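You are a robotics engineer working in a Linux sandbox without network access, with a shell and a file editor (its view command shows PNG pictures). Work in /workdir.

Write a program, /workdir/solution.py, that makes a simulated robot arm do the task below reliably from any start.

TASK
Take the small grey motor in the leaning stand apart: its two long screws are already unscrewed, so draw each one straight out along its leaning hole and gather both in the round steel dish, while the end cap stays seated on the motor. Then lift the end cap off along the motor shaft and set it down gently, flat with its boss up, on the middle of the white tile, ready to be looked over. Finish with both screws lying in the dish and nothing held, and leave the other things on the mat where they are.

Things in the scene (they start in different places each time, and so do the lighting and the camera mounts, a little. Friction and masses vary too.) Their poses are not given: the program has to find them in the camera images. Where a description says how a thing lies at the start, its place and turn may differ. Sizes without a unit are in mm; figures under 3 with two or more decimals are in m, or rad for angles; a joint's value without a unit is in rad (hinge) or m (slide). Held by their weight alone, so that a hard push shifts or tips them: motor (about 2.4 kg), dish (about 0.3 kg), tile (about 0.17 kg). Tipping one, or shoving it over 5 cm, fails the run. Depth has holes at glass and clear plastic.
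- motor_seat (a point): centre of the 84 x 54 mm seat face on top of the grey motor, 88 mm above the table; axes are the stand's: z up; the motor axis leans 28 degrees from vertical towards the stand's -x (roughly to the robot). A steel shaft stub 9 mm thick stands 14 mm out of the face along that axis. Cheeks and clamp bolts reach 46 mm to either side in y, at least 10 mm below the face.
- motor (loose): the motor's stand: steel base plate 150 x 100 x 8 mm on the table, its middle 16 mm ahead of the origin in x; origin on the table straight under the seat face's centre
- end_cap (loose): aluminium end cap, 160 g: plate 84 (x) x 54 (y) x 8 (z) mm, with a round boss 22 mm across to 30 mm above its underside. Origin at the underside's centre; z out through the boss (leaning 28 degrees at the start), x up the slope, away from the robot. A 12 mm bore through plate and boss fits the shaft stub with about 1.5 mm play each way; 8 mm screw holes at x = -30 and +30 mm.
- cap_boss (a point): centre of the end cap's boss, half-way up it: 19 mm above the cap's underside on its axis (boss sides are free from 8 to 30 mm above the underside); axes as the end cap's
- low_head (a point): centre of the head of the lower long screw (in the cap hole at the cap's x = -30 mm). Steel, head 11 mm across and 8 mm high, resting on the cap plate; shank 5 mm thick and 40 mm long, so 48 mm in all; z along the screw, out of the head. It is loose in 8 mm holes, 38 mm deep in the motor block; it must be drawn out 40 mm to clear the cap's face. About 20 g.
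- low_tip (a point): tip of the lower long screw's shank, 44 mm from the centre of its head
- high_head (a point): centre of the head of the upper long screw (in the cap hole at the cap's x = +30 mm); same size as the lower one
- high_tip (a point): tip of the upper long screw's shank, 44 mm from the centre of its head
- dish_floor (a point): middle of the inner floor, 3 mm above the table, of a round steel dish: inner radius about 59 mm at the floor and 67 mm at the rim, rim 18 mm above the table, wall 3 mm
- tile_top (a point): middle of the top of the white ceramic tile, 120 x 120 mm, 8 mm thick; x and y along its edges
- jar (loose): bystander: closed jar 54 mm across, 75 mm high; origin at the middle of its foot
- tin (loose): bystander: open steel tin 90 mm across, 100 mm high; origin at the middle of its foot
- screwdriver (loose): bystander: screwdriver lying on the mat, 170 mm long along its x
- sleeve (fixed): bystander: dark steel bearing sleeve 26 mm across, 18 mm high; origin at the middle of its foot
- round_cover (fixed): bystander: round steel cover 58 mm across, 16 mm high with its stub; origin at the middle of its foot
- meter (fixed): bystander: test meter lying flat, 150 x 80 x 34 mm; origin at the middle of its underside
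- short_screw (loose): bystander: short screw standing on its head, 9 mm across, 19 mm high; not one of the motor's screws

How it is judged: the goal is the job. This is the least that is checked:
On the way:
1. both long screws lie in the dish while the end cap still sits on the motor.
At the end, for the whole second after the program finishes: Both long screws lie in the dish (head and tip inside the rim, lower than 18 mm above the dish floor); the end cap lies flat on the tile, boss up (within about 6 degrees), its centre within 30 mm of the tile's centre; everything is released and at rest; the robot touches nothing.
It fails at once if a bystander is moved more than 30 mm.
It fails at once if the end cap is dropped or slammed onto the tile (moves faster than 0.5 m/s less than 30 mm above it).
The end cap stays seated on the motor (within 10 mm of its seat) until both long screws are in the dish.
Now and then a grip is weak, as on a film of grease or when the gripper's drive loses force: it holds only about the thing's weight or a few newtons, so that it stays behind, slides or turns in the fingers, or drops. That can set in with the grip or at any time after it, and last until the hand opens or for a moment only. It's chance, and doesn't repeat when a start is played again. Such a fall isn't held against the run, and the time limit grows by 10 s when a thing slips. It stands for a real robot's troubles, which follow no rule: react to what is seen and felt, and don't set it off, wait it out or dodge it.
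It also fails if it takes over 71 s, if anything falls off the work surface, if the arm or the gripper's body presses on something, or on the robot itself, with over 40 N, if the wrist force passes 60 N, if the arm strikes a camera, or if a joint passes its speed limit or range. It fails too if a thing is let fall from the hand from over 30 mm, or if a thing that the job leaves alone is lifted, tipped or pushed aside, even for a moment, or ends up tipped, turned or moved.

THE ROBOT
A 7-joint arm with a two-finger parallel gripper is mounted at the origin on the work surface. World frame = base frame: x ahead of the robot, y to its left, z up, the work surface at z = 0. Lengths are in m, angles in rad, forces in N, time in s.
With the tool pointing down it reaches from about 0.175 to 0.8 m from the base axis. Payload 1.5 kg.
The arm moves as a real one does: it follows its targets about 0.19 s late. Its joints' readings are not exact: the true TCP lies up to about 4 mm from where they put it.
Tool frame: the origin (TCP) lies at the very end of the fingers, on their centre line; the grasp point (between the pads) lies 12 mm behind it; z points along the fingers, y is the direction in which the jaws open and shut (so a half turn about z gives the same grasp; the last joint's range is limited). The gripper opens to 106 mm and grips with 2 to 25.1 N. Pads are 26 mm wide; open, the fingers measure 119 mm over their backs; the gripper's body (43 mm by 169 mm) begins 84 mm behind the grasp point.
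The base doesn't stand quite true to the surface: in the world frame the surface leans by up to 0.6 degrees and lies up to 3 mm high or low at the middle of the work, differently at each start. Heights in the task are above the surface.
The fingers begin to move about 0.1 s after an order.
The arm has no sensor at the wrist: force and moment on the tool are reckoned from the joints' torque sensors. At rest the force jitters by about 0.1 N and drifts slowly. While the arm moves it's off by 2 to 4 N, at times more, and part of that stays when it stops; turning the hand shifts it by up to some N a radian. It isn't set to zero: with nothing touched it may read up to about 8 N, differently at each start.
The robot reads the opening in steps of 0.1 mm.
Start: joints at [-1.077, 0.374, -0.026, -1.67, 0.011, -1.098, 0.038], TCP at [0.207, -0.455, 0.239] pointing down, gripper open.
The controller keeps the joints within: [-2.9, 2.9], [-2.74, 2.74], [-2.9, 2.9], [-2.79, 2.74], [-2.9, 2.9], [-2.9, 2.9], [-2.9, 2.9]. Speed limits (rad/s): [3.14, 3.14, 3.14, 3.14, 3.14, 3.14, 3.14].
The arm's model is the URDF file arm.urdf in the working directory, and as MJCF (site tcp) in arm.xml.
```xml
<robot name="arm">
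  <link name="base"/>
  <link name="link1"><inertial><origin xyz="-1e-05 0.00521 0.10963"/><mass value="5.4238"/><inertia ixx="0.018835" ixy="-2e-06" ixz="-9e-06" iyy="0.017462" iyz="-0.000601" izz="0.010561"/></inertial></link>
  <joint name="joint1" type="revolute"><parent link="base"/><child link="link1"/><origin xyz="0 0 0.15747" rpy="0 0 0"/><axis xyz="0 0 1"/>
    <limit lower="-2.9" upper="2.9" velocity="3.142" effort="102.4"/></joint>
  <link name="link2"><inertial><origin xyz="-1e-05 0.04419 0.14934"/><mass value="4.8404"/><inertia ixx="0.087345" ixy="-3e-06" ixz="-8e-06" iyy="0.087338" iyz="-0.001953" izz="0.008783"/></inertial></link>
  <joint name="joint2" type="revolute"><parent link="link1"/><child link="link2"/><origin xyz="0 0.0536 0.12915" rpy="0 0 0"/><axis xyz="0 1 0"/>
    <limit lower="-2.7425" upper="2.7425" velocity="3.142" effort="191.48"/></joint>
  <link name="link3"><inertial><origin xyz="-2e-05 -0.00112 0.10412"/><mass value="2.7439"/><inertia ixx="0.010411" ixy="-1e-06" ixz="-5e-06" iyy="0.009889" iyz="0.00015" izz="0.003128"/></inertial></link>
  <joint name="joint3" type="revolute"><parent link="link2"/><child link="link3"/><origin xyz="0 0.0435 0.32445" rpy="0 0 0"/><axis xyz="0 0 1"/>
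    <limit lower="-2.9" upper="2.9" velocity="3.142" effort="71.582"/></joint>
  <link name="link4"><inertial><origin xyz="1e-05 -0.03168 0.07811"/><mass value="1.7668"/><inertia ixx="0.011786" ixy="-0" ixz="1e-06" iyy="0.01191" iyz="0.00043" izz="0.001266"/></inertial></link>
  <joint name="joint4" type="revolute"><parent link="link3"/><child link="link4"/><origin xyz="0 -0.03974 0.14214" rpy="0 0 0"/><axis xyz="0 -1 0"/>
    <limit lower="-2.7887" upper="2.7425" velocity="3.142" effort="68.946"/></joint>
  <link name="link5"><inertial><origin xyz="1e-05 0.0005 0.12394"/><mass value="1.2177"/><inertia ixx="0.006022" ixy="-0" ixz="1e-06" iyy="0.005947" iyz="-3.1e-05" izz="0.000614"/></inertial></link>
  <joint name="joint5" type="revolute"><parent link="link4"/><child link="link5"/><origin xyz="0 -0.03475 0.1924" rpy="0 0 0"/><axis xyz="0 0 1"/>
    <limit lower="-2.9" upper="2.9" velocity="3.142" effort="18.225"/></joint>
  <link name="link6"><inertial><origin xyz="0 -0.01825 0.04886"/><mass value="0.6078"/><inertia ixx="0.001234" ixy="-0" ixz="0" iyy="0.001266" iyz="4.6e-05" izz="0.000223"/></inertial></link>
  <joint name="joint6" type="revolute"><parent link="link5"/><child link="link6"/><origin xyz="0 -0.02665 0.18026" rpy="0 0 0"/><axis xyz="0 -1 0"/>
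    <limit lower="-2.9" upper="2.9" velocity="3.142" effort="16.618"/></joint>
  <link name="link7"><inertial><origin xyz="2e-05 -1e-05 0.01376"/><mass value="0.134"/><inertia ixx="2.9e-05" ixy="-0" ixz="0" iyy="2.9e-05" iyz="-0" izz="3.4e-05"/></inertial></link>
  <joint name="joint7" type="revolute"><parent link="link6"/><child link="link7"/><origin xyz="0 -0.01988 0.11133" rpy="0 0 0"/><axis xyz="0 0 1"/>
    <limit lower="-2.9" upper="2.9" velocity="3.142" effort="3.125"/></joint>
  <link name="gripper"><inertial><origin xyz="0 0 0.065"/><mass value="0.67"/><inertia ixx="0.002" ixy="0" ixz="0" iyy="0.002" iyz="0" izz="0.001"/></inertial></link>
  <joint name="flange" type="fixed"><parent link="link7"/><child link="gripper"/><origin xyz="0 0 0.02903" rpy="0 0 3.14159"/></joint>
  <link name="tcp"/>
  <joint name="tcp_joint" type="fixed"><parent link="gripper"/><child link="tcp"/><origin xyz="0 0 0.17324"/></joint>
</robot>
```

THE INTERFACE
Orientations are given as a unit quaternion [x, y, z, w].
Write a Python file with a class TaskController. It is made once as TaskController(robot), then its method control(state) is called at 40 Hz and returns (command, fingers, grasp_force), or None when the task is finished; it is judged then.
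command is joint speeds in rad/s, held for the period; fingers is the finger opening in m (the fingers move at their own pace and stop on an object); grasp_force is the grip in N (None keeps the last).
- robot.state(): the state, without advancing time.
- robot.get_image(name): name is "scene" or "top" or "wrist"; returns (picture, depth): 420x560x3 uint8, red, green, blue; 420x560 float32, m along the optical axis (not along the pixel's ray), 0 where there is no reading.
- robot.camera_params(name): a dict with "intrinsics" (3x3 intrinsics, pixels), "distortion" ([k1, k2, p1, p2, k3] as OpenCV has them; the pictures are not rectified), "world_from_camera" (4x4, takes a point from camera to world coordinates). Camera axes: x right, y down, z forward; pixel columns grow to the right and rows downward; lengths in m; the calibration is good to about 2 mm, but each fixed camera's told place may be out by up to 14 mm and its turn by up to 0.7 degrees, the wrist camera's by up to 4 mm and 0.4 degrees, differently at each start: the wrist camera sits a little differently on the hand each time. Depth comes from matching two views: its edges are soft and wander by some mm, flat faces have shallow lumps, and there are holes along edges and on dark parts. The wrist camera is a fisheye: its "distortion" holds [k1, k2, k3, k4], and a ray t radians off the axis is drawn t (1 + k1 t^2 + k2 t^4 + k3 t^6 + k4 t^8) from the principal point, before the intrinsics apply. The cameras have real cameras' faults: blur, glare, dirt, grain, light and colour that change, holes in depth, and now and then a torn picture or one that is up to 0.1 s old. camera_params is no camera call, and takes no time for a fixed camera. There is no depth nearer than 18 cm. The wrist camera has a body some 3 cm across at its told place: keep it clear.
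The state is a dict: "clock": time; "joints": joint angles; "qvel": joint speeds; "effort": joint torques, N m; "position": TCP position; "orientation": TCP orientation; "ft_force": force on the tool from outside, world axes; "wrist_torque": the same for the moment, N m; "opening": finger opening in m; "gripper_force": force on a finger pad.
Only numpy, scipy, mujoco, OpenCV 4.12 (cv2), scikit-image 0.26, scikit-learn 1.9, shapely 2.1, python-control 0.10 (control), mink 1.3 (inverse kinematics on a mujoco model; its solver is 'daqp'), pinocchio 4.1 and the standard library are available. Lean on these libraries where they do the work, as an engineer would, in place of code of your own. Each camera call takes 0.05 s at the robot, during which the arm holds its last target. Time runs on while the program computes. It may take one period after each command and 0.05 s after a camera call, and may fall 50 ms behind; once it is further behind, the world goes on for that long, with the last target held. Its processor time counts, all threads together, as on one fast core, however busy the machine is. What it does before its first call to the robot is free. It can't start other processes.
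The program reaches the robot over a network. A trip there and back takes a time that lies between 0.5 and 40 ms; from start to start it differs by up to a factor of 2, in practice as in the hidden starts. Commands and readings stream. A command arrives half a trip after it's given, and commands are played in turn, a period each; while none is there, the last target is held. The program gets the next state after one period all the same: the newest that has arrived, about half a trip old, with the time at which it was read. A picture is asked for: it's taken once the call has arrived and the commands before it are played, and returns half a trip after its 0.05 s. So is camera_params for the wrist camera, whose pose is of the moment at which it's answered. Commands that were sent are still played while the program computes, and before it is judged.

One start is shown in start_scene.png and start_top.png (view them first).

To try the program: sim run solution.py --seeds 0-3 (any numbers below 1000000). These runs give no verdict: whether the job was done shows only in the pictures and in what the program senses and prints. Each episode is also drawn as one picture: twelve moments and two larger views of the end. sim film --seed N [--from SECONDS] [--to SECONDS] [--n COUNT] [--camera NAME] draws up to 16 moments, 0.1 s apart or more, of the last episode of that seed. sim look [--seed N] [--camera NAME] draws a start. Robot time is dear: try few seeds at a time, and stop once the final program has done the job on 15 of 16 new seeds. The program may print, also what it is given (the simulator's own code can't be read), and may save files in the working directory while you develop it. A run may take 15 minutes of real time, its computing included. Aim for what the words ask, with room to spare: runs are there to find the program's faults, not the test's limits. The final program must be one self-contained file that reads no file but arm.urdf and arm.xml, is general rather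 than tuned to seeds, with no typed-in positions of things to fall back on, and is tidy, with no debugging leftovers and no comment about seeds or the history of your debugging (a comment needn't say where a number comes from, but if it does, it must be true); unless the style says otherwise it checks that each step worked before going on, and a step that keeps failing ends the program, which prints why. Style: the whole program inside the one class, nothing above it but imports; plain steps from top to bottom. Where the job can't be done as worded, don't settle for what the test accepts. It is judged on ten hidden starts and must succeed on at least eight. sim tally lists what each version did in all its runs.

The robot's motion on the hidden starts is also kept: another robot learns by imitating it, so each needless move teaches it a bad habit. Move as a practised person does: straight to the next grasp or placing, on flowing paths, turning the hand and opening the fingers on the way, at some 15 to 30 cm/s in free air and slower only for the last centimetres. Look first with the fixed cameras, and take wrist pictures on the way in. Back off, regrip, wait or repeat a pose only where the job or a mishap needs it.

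View /workdir/start_scene.png

View /workdir/start_top.png

```bash
cd /workdir; ls -la; cat arm.xml; sim --help; nproc; python --version
```

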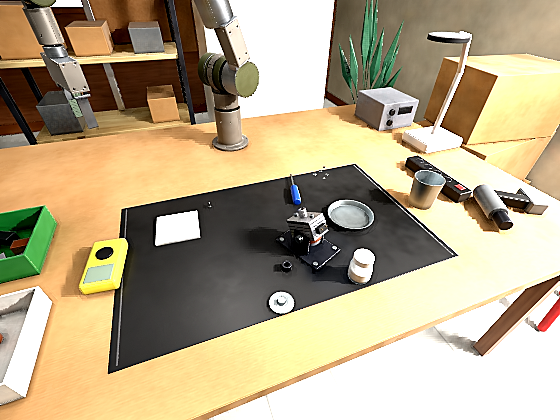

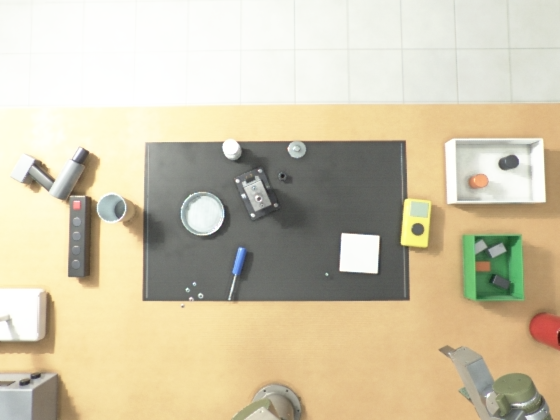

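```text
total 528
drwxr-xr-x  3 agent agent   4096 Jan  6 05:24 .
drwxr-xr-x 23 root  root    4096 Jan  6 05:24 ..
-rw-r--r--  1 agent agent   3473 Jan  1  1970 arm.urdf
-rw-r--r--  1 agent agent   2411 Jan  1  1970 arm.xml
drwxr-xr-x  2 agent agent   4096 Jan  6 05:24 pics
-rw-r--r--  1 agent agent 286589 Jan  1  1970 start_scene.png
-rw-r--r--  1 agent agent 231575 Jan  1  1970 start_top.png
<mujoco model="arm">
  <compiler angle="radian" eulerseq="XYZ"/>
  <worldbody>
    <body name="link1" pos="0 0 0.15747" euler="0 0 0">
      <joint name="joint1" axis="0 0 1" range="-2.9 2.9" armature="1.29"/>
      <inertial pos="-1e-05 0.00521 0.10963" mass="5.4238" fullinertia="0.018835 0.017462 0.010561 -2e-06 -9e-06 -0.000601"/>
      <body name="link2" pos="0 0.0536 0.12915" euler="0 0 0">
        <joint name="joint2" axis="0 1 0" range="-2.7425 2.7425" armature="3.12"/>
        <inertial pos="-1e-05 0.04419 0.14934" mass="4.8404" fullinertia="0.087345 0.087338 0.008783 -3e-06 -8e-06 -0.001953"/>
        <body name="link3" pos="0 0.0435 0.32445" euler="0 0 0">
          <joint name="joint3" axis="0 0 1" range="-2.9 2.9" armature="0.628"/>
          <inertial pos="-2e-05 -0.00112 0.10412" mass="2.7439" fullinertia="0.010411 0.009889 0.003128 -1e-06 -5e-06 0.00015"/>
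          <body name="link4" pos="0 -0.03974 0.14214" euler="0 0 0">
            <joint name="joint4" axis="0 -1 0" range="-2.7887 2.7425" armature="0.602"/>
            <inertial pos="1e-05 -0.03168 0.07811" mass="1.7668" fullinertia="0.011786 0.01191 0.001266 -0 1e-06 0.00043"/>
            <body name="link5" pos="0 -0.03475 0.1924" euler="0 0 0">
              <joint name="joint5" axis="0 0 1" range="-2.9 2.9" armature="0.112"/>
              <inertial pos="1e-05 0.0005 0.12394" mass="1.2177" fullinertia="0.006022 0.005947 0.000614 -0 1e-06 -3.1e-05"/>
              <body name="link6" pos="0 -0.02665 0.18026" euler="0 0 0">
                <joint name="joint6" axis="0 -1 0" range="-2.9 2.9" armature="0.106"/>
                <inertial pos="0 -0.01825 0.04886" mass="0.6078" fullinertia="0.001234 0.001266 0.000223 -0 0 4.6e-05"/>
                <body name="link7" pos="0 -0.01988 0.11133" euler="0 0 0">
                  <joint name="joint7" axis="0 0 1" range="-2.9 2.9" armature="0.00628"/>
                  <inertial pos="2e-05 -1e-05 0.01376" mass="0.134" fullinertia="2.9e-05 2.9e-05 3.4e-05 -0 0 -0"/>
                  <body name="gripper" pos="0 0 0.02903" euler="0 0 3.14159">
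                    <inertial pos="0 0 0.065" mass="0.67" diaginertia="0.002 0.002 0.001"/>
                    <site name="tcp" pos="0 0 0.17324"/>
                  </body>
                </body>
              </body>
            </body>
          </body>
        </body>
      </body>
    </body>
  </worldbody>
</mujoco>usage: sim [-h] {run,look,film,tally} ...

positional arguments:
  {run,look,film,tally}

options:
  -h, --help            show this help message and exit
4
Python 3.13.15
```

```bash
cd /workdir; ls pics; sim run --help; sim look --help; sim film --help; sim tally --help; sim look --seed 1; sim look --seed 2 --camera top;  sim look --seed 2 --camera wrist; ls pics
```

```text
usage: sim run [-h] [--seeds SEEDS] [--film] program

positional arguments:
  program

options:
  -h, --help     show this help message and exit
  --seeds SEEDS
  --film
usage: sim look [-h] [--seed SEED] [--camera CAMERA]

options:
  -h, --help       show this help message and exit
  --seed SEED
  --camera CAMERA
usage: sim film [-h] [--seed SEED] [--from START] [--to STOP] [--n N]
                [--camera CAMERA]

options:
  -h, --help       show this help message and exit
  --seed SEED
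  --from START
  --to STOP
  --n N
  --camera CAMERA
usage: sim tally [-h] [program]

positional arguments:
  program

options:
  -h, --help  show this help message and exit
picture: /workdir/pics/look_1.png
picture: /workdir/pics/look_2.png
picture: /workdir/pics/look_3.png
look_1.png
look_2.png
look_3.png
```

View /workdir/pics/look_1.png

View /workdir/pics/look_2.png

View /workdir/pics/look_3.png

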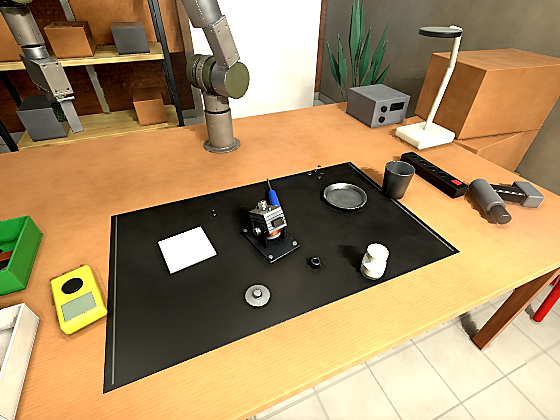

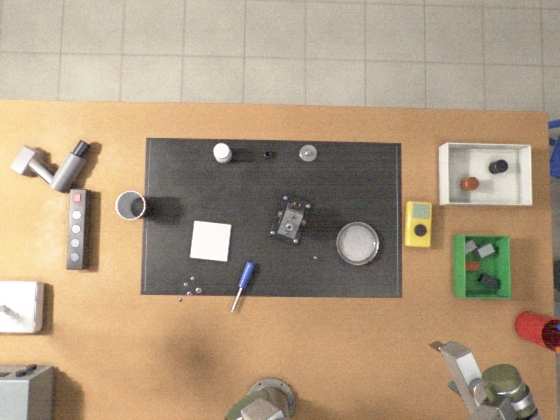

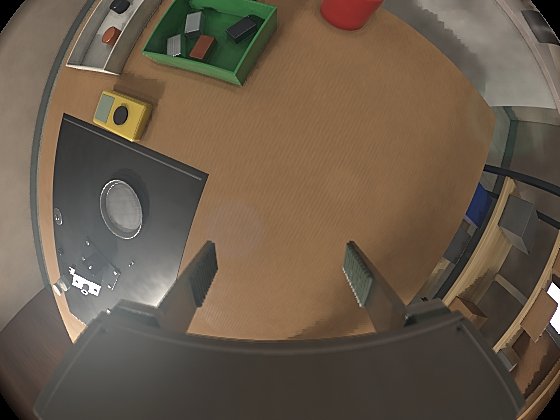

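```bash
cd /workdir; mkdir -p dev data; cat > dev/cap0.py <<'E'
import numpy as np, pickle, time, os
class TaskController:
    def __init__(self, robot):
        self.r=robot
    def control(self, s):
        d={'state':s}
        for n in ['top','scene','wrist']:
            d[n]=[self.r.get_image(n) for _ in range(2)]
            d[n+'_p']=self.r.camera_params(n)
        d['state2']=self.r.state()
        k=len([f for f in os.listdir('/workdir/data') if f.startswith('fix')])
        pickle.dump(d,open('/workdir/data/fix_%d.pkl'%int(time.time()*1000),'wb'))
        np.set_printoptions(precision=4,suppress=True)
        print(s, d['state2']['clock'])
        for n in ['top','scene','wrist']: print(n,d[n+'_p'])
        return None
E
time sim run dev/cap0.py --seeds 0-1; ls data
```

```text
seed 0: ran (1.62 s)
  peaks (forces smoothed over 0.04 s; joint_speed as a share of its limit): {'wrist_N': 0.22, 'joint_speed': 0.0}
  printed:
    {'clock': 0.0, 'joints': array([-1.0766,  0.3806, -0.0252, -1.6767,  0.0127, -1.0986,  0.0378]), 'qvel': array([-0.0037,  0.0077, -0.0006, -0.0077,  0.003 ,  0.0011,  0.0005]), 'effort': array([ -1.2597, -24.2521,  -2.7195,   9.9212,  -1.209 ,   0.1405,
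             0.0601]), 'position': array([ 0.2062, -0.4513,  0.2327]), 'orientation': array([ 0.8409, -0.5412, -0.0056, -0.0044]), 'ft_force': array([ 1.7363,  1.1623, -1.8081]), 'wrist_torque': array([ 0.1781, -0.2131,  0.0336]), 'gripper_force': 0.0, 'opening': 0.10602400000000001} 0.3167
    top {'intrinsics': array([[379.8462,   0.    , 276.07  ],
           [  0.    , 379.3737, 211.2325],
           [  0.    ,   0.    ,   1.    ]]), 'distortion': array([-0.0552,  0.0623, -0.0002,  0.0015, -0.0211]), 'world_from_camera': array([[-0.013 , -0.9981,  0.0594,  0.5537],
           [-0.9999,  0.0133,  0.0032, -0.0126],
           [-0.004 , -0.0594, -0.9982,  1.2361],
           [ 0.    ,  0.    ,  0.    ,  1.    ]])}
    scene {'intrinsics': array([[287.7,   0. , 279.5],
           [  0. , 287.7, 209.5],
           [  0. ,   0. ,   1. ]]), 'distortion': array([-0.0076,  0.0103,  0.    ,  0.    ,  0.    ]), 'world_from_camera': array([[ 0.3527,  0.6212, -0.6998,  1.1489],
           [ 0.9356, -0.2238,  0.2729, -0.2089],
           [ 0.0129, -0.751 , -0.6602,  0.6103],
           [ 0.    ,  0.    ,  0.    ,  1.    ]])}
    wrist {'intrinsics': array([[217.4375,   0.    , 276.6545],
           [  0.    , 217.4445, 212.202 ],
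           [  0.    ,   0.    ,   1.    ]]), 'distortion': array([-0.0245, -0.0006,  0.0028, -0.0015]), 'world_from_camera': array([[-0.9099, -0.3941, -0.1293,  0.2429],
           [-0.4148,  0.8642,  0.2847, -0.5274],
           [-0.0005,  0.3127, -0.9499,  0.3846],
           [ 0.    ,  0.    ,  0.    ,  1.    ]])}
seed 1: ran (1.62 s)
  peaks (forces smoothed over 0.04 s; joint_speed as a share of its limit): {'wrist_N': 0.08, 'joint_speed': 0.0}
  printed:
    {'clock': 0.0, 'joints': array([-1.0767,  0.3738, -0.0254, -1.6697,  0.0127, -1.0987,  0.0378]), 'qvel': array([-0.0038, -0.0004,  0.0004,  0.0023,  0.0001,  0.0014,  0.0011]), 'effort': array([  0.9519, -26.3545,  -1.023 ,  10.1239,  -0.4047,  -0.251 ,
            -0.0497]), 'position': array([ 0.2078, -0.4546,  0.2383]), 'orientation': array([ 0.8408, -0.5413,  0.0003, -0.001 ]), 'ft_force': array([-0.4278, -2.6587, -0.5081]), 'wrist_torque': array([-0.0202,  0.0044, -0.0631]), 'gripper_force': 0.0, 'opening': 0.10602400000000001} 0.3167
    top {'intrinsics': array([[379.8462,   0.    , 276.07  ],
           [  0.    , 379.3737, 211.2325],
           [  0.    ,   0.    ,   1.    ]]), 'distortion': array([-0.0552,  0.0623, -0.0002,  0.0015, -0.0211]), 'world_from_camera': array([[-0.0203, -0.9979,  0.061 ,  0.5355],
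           [-0.9998,  0.0206,  0.0043,  0.0083],
           [-0.0055, -0.0609, -0.9981,  1.2493],
           [ 0.    ,  0.    ,  0.    ,  1.    ]])}
    scene {'intrinsics': array([[287.7,   0. , 279.5],
           [  0. , 287.7, 209.5],
           [  0. ,   0. ,   1. ]]), 'distortion': array([-0.0076,  0.0103,  0.    ,  0.    ,  0.    ]), 'world_from_camera': array([[ 0.3898,  0.5784, -0.7166,  1.1601],
           [ 0.9209, -0.2398,  0.3074, -0.2266],
           [ 0.006 , -0.7797, -0.6261,  0.5599],
           [ 0.    ,  0.    ,  0.    ,  1.    ]])}
    wrist {'intrinsics': array([[217.4375,   0.    , 276.6545],
           [  0.    , 217.4445, 212.202 ],
           [  0.    ,   0.    ,   1.    ]]), 'distortion': array([-0.0245, -0.0006,  0.0028, -0.0015]), 'world_from_camera': array([[-0.91  , -0.396 , -0.1231,  0.2436],
           [-0.4147,  0.868 ,  0.2731, -0.5289],
           [-0.0012,  0.2995, -0.9541,  0.3914],
           [ 0.    ,  0.    ,  0.    ,  1.    ]])}
2 run
fix_1799213395456.pkl
fix_1799213396417.pkl

real	0m5.447s
user	0m0.015s
sys	0m0.011s
```

```bash
cd /workdir; sed -i '/print(/d; /set_printoptions/d' dev/cap0.py; sed -i '/for n in .*: *$/{n;n;}' dev/cap0.py; cat dev/cap0.py;  sim run dev/cap0.py --seeds 2-11 | grep -c ran; cd data; i=0; for f in $(ls fix_*|sort); do mv $f f$i.pkl; i=$((i+1)); done; ls
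cd ..; cat > dev/v0.py <<'E'
import pickle,numpy as np,cv2
def cloud(dep,p):
    K=p['intrinsics'];D=p['distortion'];T=p['world_from_camera']
    u,v=np.meshgrid(np.arange(560.),np.arange(420.))
    n=cv2.undistortPoints(np.stack([u,v],-1).reshape(-1,1,2),K,D).reshape(420,560,2)
    P=np.dstack([n,np.ones((420,560))])*dep[...,None]
    return P@T[:3,:3].T+T[:3,3]
rows=[]
for i in range(4):
    d=pickle.load(open(f'data/f{i}.pkl','rb'))
    r=[]
    for n,sl in (('top',np.s_[120:320,120:440]),('scene',np.s_[150:350,120:440])):
        im,dep=d[n][0]
        P=cloud(dep,d[n+'_p'])
        h=cv2.applyColorMap(np.clip((P[...,2]+.02)/.15*255,0,255).astype(np.uint8),cv2.COLORMAP_TURBO);h[dep==0]=0
        r+=[im[sl][...,::-1],h[sl]]
    rows.append(np.hstack(r))
cv2.imwrite('pics/a.png',cv2.resize(np.vstack(rows),None,fx=1.5,fy=1.5,interpolation=cv2.INTER_NEAREST))
E
python dev/v0.py
```

View /workdir/pics/a.png

```text
import numpy as np, pickle, time, os
class TaskController:
    def __init__(self, robot):
        self.r=robot
    def control(self, s):
        d={'state':s}
        for n in ['top','scene','wrist']:
            d[n]=[self.r.get_image(n) for _ in range(2)]
            d[n+'_p']=self.r.camera_params(n)
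        d['state2']=self.r.state()
        k=len([f for f in os.listdir('/workdir/data') if f.startswith('fix')])
        pickle.dump(d,open('/workdir/data/fix_%d.pkl'%int(time.time()*1000),'wb'))
        return None
10
f0.pkl
f1.pkl
f10.pkl
f11.pkl
f2.pkl
f3.pkl
f4.pkl
f5.pkl
f6.pkl
f7.pkl
f8.pkl
f9.pkl
```

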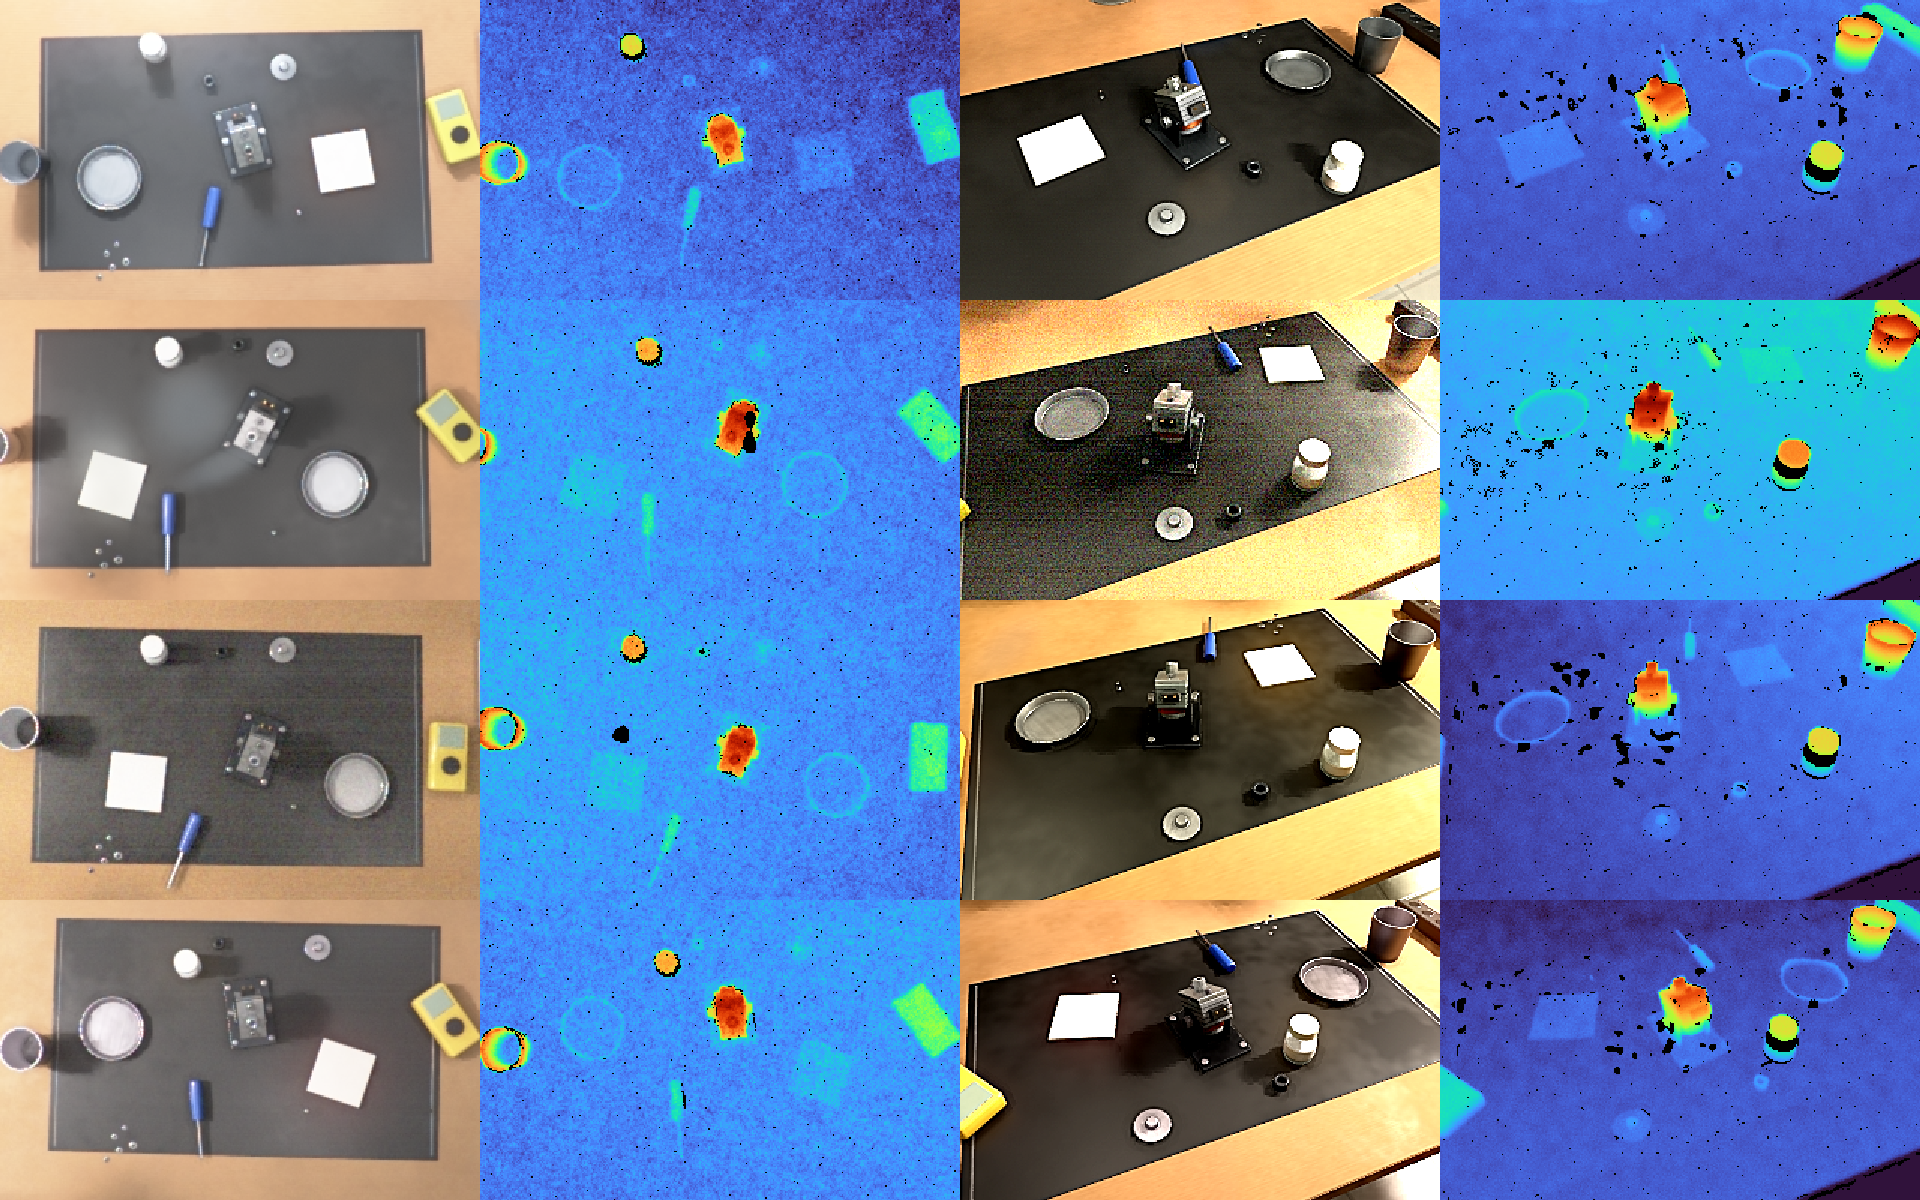

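```bash
cd /workdir; cat > dev/v1.py <<'E'
import pickle,numpy as np,cv2
from scipy.spatial.transform import Rotation as Ro
np.set_printoptions(precision=4,suppress=True)
def cloud(dep,p):
    K=p['intrinsics'];D=p['distortion'];T=p['world_from_camera']
    u,v=np.meshgrid(np.arange(560.),np.arange(420.))
    n=cv2.undistortPoints(np.stack([u,v],-1).reshape(-1,1,2),K,D).reshape(420,560,2)
    P=np.dstack([n,np.ones((420,560))])*dep[...,None]
    return P@T[:3,:3].T+T[:3,3]
ims=[]
for i in range(12):
    d=pickle.load(open(f'data/f{i}.pkl','rb'))
    s=d['state2'];R=Ro.from_quat(s['orientation']).as_matrix();T=d['wrist_p']['world_from_camera']
    out=[]
    for n in ('top','scene'):
        im,dep=d[n][0];P=cloud(dep,d[n+'_p'])
        m=(dep>0)&(P[...,0]>.3)&(P[...,0]<.75)&(abs(P[...,1])<.45)&(abs(P[...,2])<.05)
        Q=P[m];A=np.c_[Q[:,0]-.55,Q[:,1],np.ones(len(Q))];k=np.ones(len(Q),bool)
        for th in (.01,.006,.004,.004):
            c=np.linalg.lstsq(A[k],Q[k,2],rcond=None)[0];r=Q[:,2]-A@c;k=abs(r)<th
        H=P[...,2]-(c[0]*(P[...,0]-.55)+c[1]*P[...,1]+c[2])
        mm=(dep>0)&(H>.085)&(H<.14)&(abs(P[...,1])<.2)&(P[...,0]>.35)&(P[...,0]<.7)
        out+=[c,round(r[k].std(),4),np.median(P[mm],0)]
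    print(i,R.T@(T[:3,3]-s['position']),Ro.from_matrix(R.T@T[:3,:3]).as_euler('ZYX',degrees=True),*out)
    ims.append(d['top'][0][0][120:320,100:460,::-1])
cv2.imwrite('pics/a.png',cv2.resize(np.vstack([np.hstack(ims[i:i+3]) for i in range(0,12,3)]),None,fx=1.6,fy=1.6,interpolation=cv2.INTER_CUBIC))
d=pickle.load(open(f'data/f2.pkl','rb'))
cv2.imwrite('pics/b.png',cv2.resize(d['wrist'][0][0][200:380,130:430,::-1],None,fx=4,fy=4,interpolation=cv2.INTER_CUBIC))
E
python dev/v1.py
```

View /workdir/pics/a.png

View /workdir/pics/b.png

```text
0 [ 0.0822 -0.002  -0.1531] [ 89.9654   0.048  -17.4056] [-0.011  0.009 -0.001] 0.0021 [ 0.6088 -0.0052  0.098 ] [-0.006   0.0044 -0.0027] 0.0013 [ 0.6432 -0.0312  0.0968]
1 [ 0.0822 -0.002  -0.1531] [ 89.9656   0.0481 -17.4053] [-0.0011  0.0077  0.0088] 0.0021 [ 0.6449 -0.0516  0.1083] [-0.0074  0.0139  0.0172] 0.0014 [ 0.6521 -0.0652  0.1158]
2 [ 0.0822 -0.0021 -0.1531] [ 89.9655   0.048  -17.4053] [0.0077 0.0092 0.0094] 0.0021 [ 0.6022 -0.0556  0.1098] [ 0.0011  0.0172 -0.004 ] 0.0014 [ 0.6074 -0.0528  0.0956]
3 [ 0.0822 -0.002  -0.1531] [ 89.9654   0.0482 -17.4054] [ 0.0097 -0.005   0.0082] 0.0021 [ 0.6533 -0.0202  0.1089] [ 0.0141 -0.0004 -0.0078] 0.0014 [ 0.6725 -0.0113  0.0938]
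4 [ 0.0823 -0.0021 -0.1531] [ 89.9653   0.048  -17.4054] [-0.0005  0.0092 -0.0061] 0.0021 [0.675  0.014  0.0955] [-0.0044  0.0021  0.0053] 0.0014 [0.675  0.0045 0.1089]
5 [ 0.0822 -0.002  -0.1531] [ 89.9655   0.048  -17.4055] [-0.0065  0.0005 -0.0044] 0.0021 [0.6535 0.002  0.0943] [-0.013  -0.0031  0.0153] 0.0014 [ 0.6703 -0.0082  0.114 ]
6 [ 0.0823 -0.0021 -0.1531] [ 89.9654   0.048  -17.4052] [-0.0039 -0.0043  0.0046] 0.0021 [ 0.6367 -0.0089  0.105 ] [-0.0011  0.0048  0.0084] 0.0014 [ 0.6629 -0.0119  0.1079]
7 [ 0.0823 -0.0021 -0.1531] [ 89.9656   0.048  -17.4055] [-0.0033 -0.0031  0.0044] 0.0021 [0.5845 0.0142 0.1048] [ 0.0042 -0.0088 -0.0073] 0.0013 [0.6141 0.0138 0.0923]
8 [ 0.0822 -0.0021 -0.1531] [ 89.9653   0.048  -17.4053] [-0.0033 -0.0054  0.0004] 0.0021 [0.6767 0.0103 0.1   ] [-0.002   0.0054  0.0025] 0.0014 [0.6808 0.0032 0.1047]
9 [ 0.0822 -0.0021 -0.1531] [ 89.9654   0.0479 -17.4055] [ 0.0157  0.0076 -0.0028] 0.0021 [0.664  0.0439 0.1   ] [-0.0005  0.0119  0.0068] 0.0013 [0.6735 0.0498 0.1107]
10 [ 0.0822 -0.0021 -0.1531] [ 89.9653   0.0479 -17.4054] [-0.0068  0.0136  0.0044] 0.0021 [ 0.6705 -0.0267  0.1047] [0.0006 0.0107 0.0047] 0.0014 [ 0.6803 -0.0208  0.1093]
11 [ 0.0823 -0.0021 -0.1531] [ 89.9652   0.0482 -17.4054] [-0.0036 -0.0045  0.0012] 0.0021 [ 0.5729 -0.0604  0.1031] [-0.0008 -0.0061 -0.0025] 0.0013 [ 0.5984 -0.0743  0.0987]
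```

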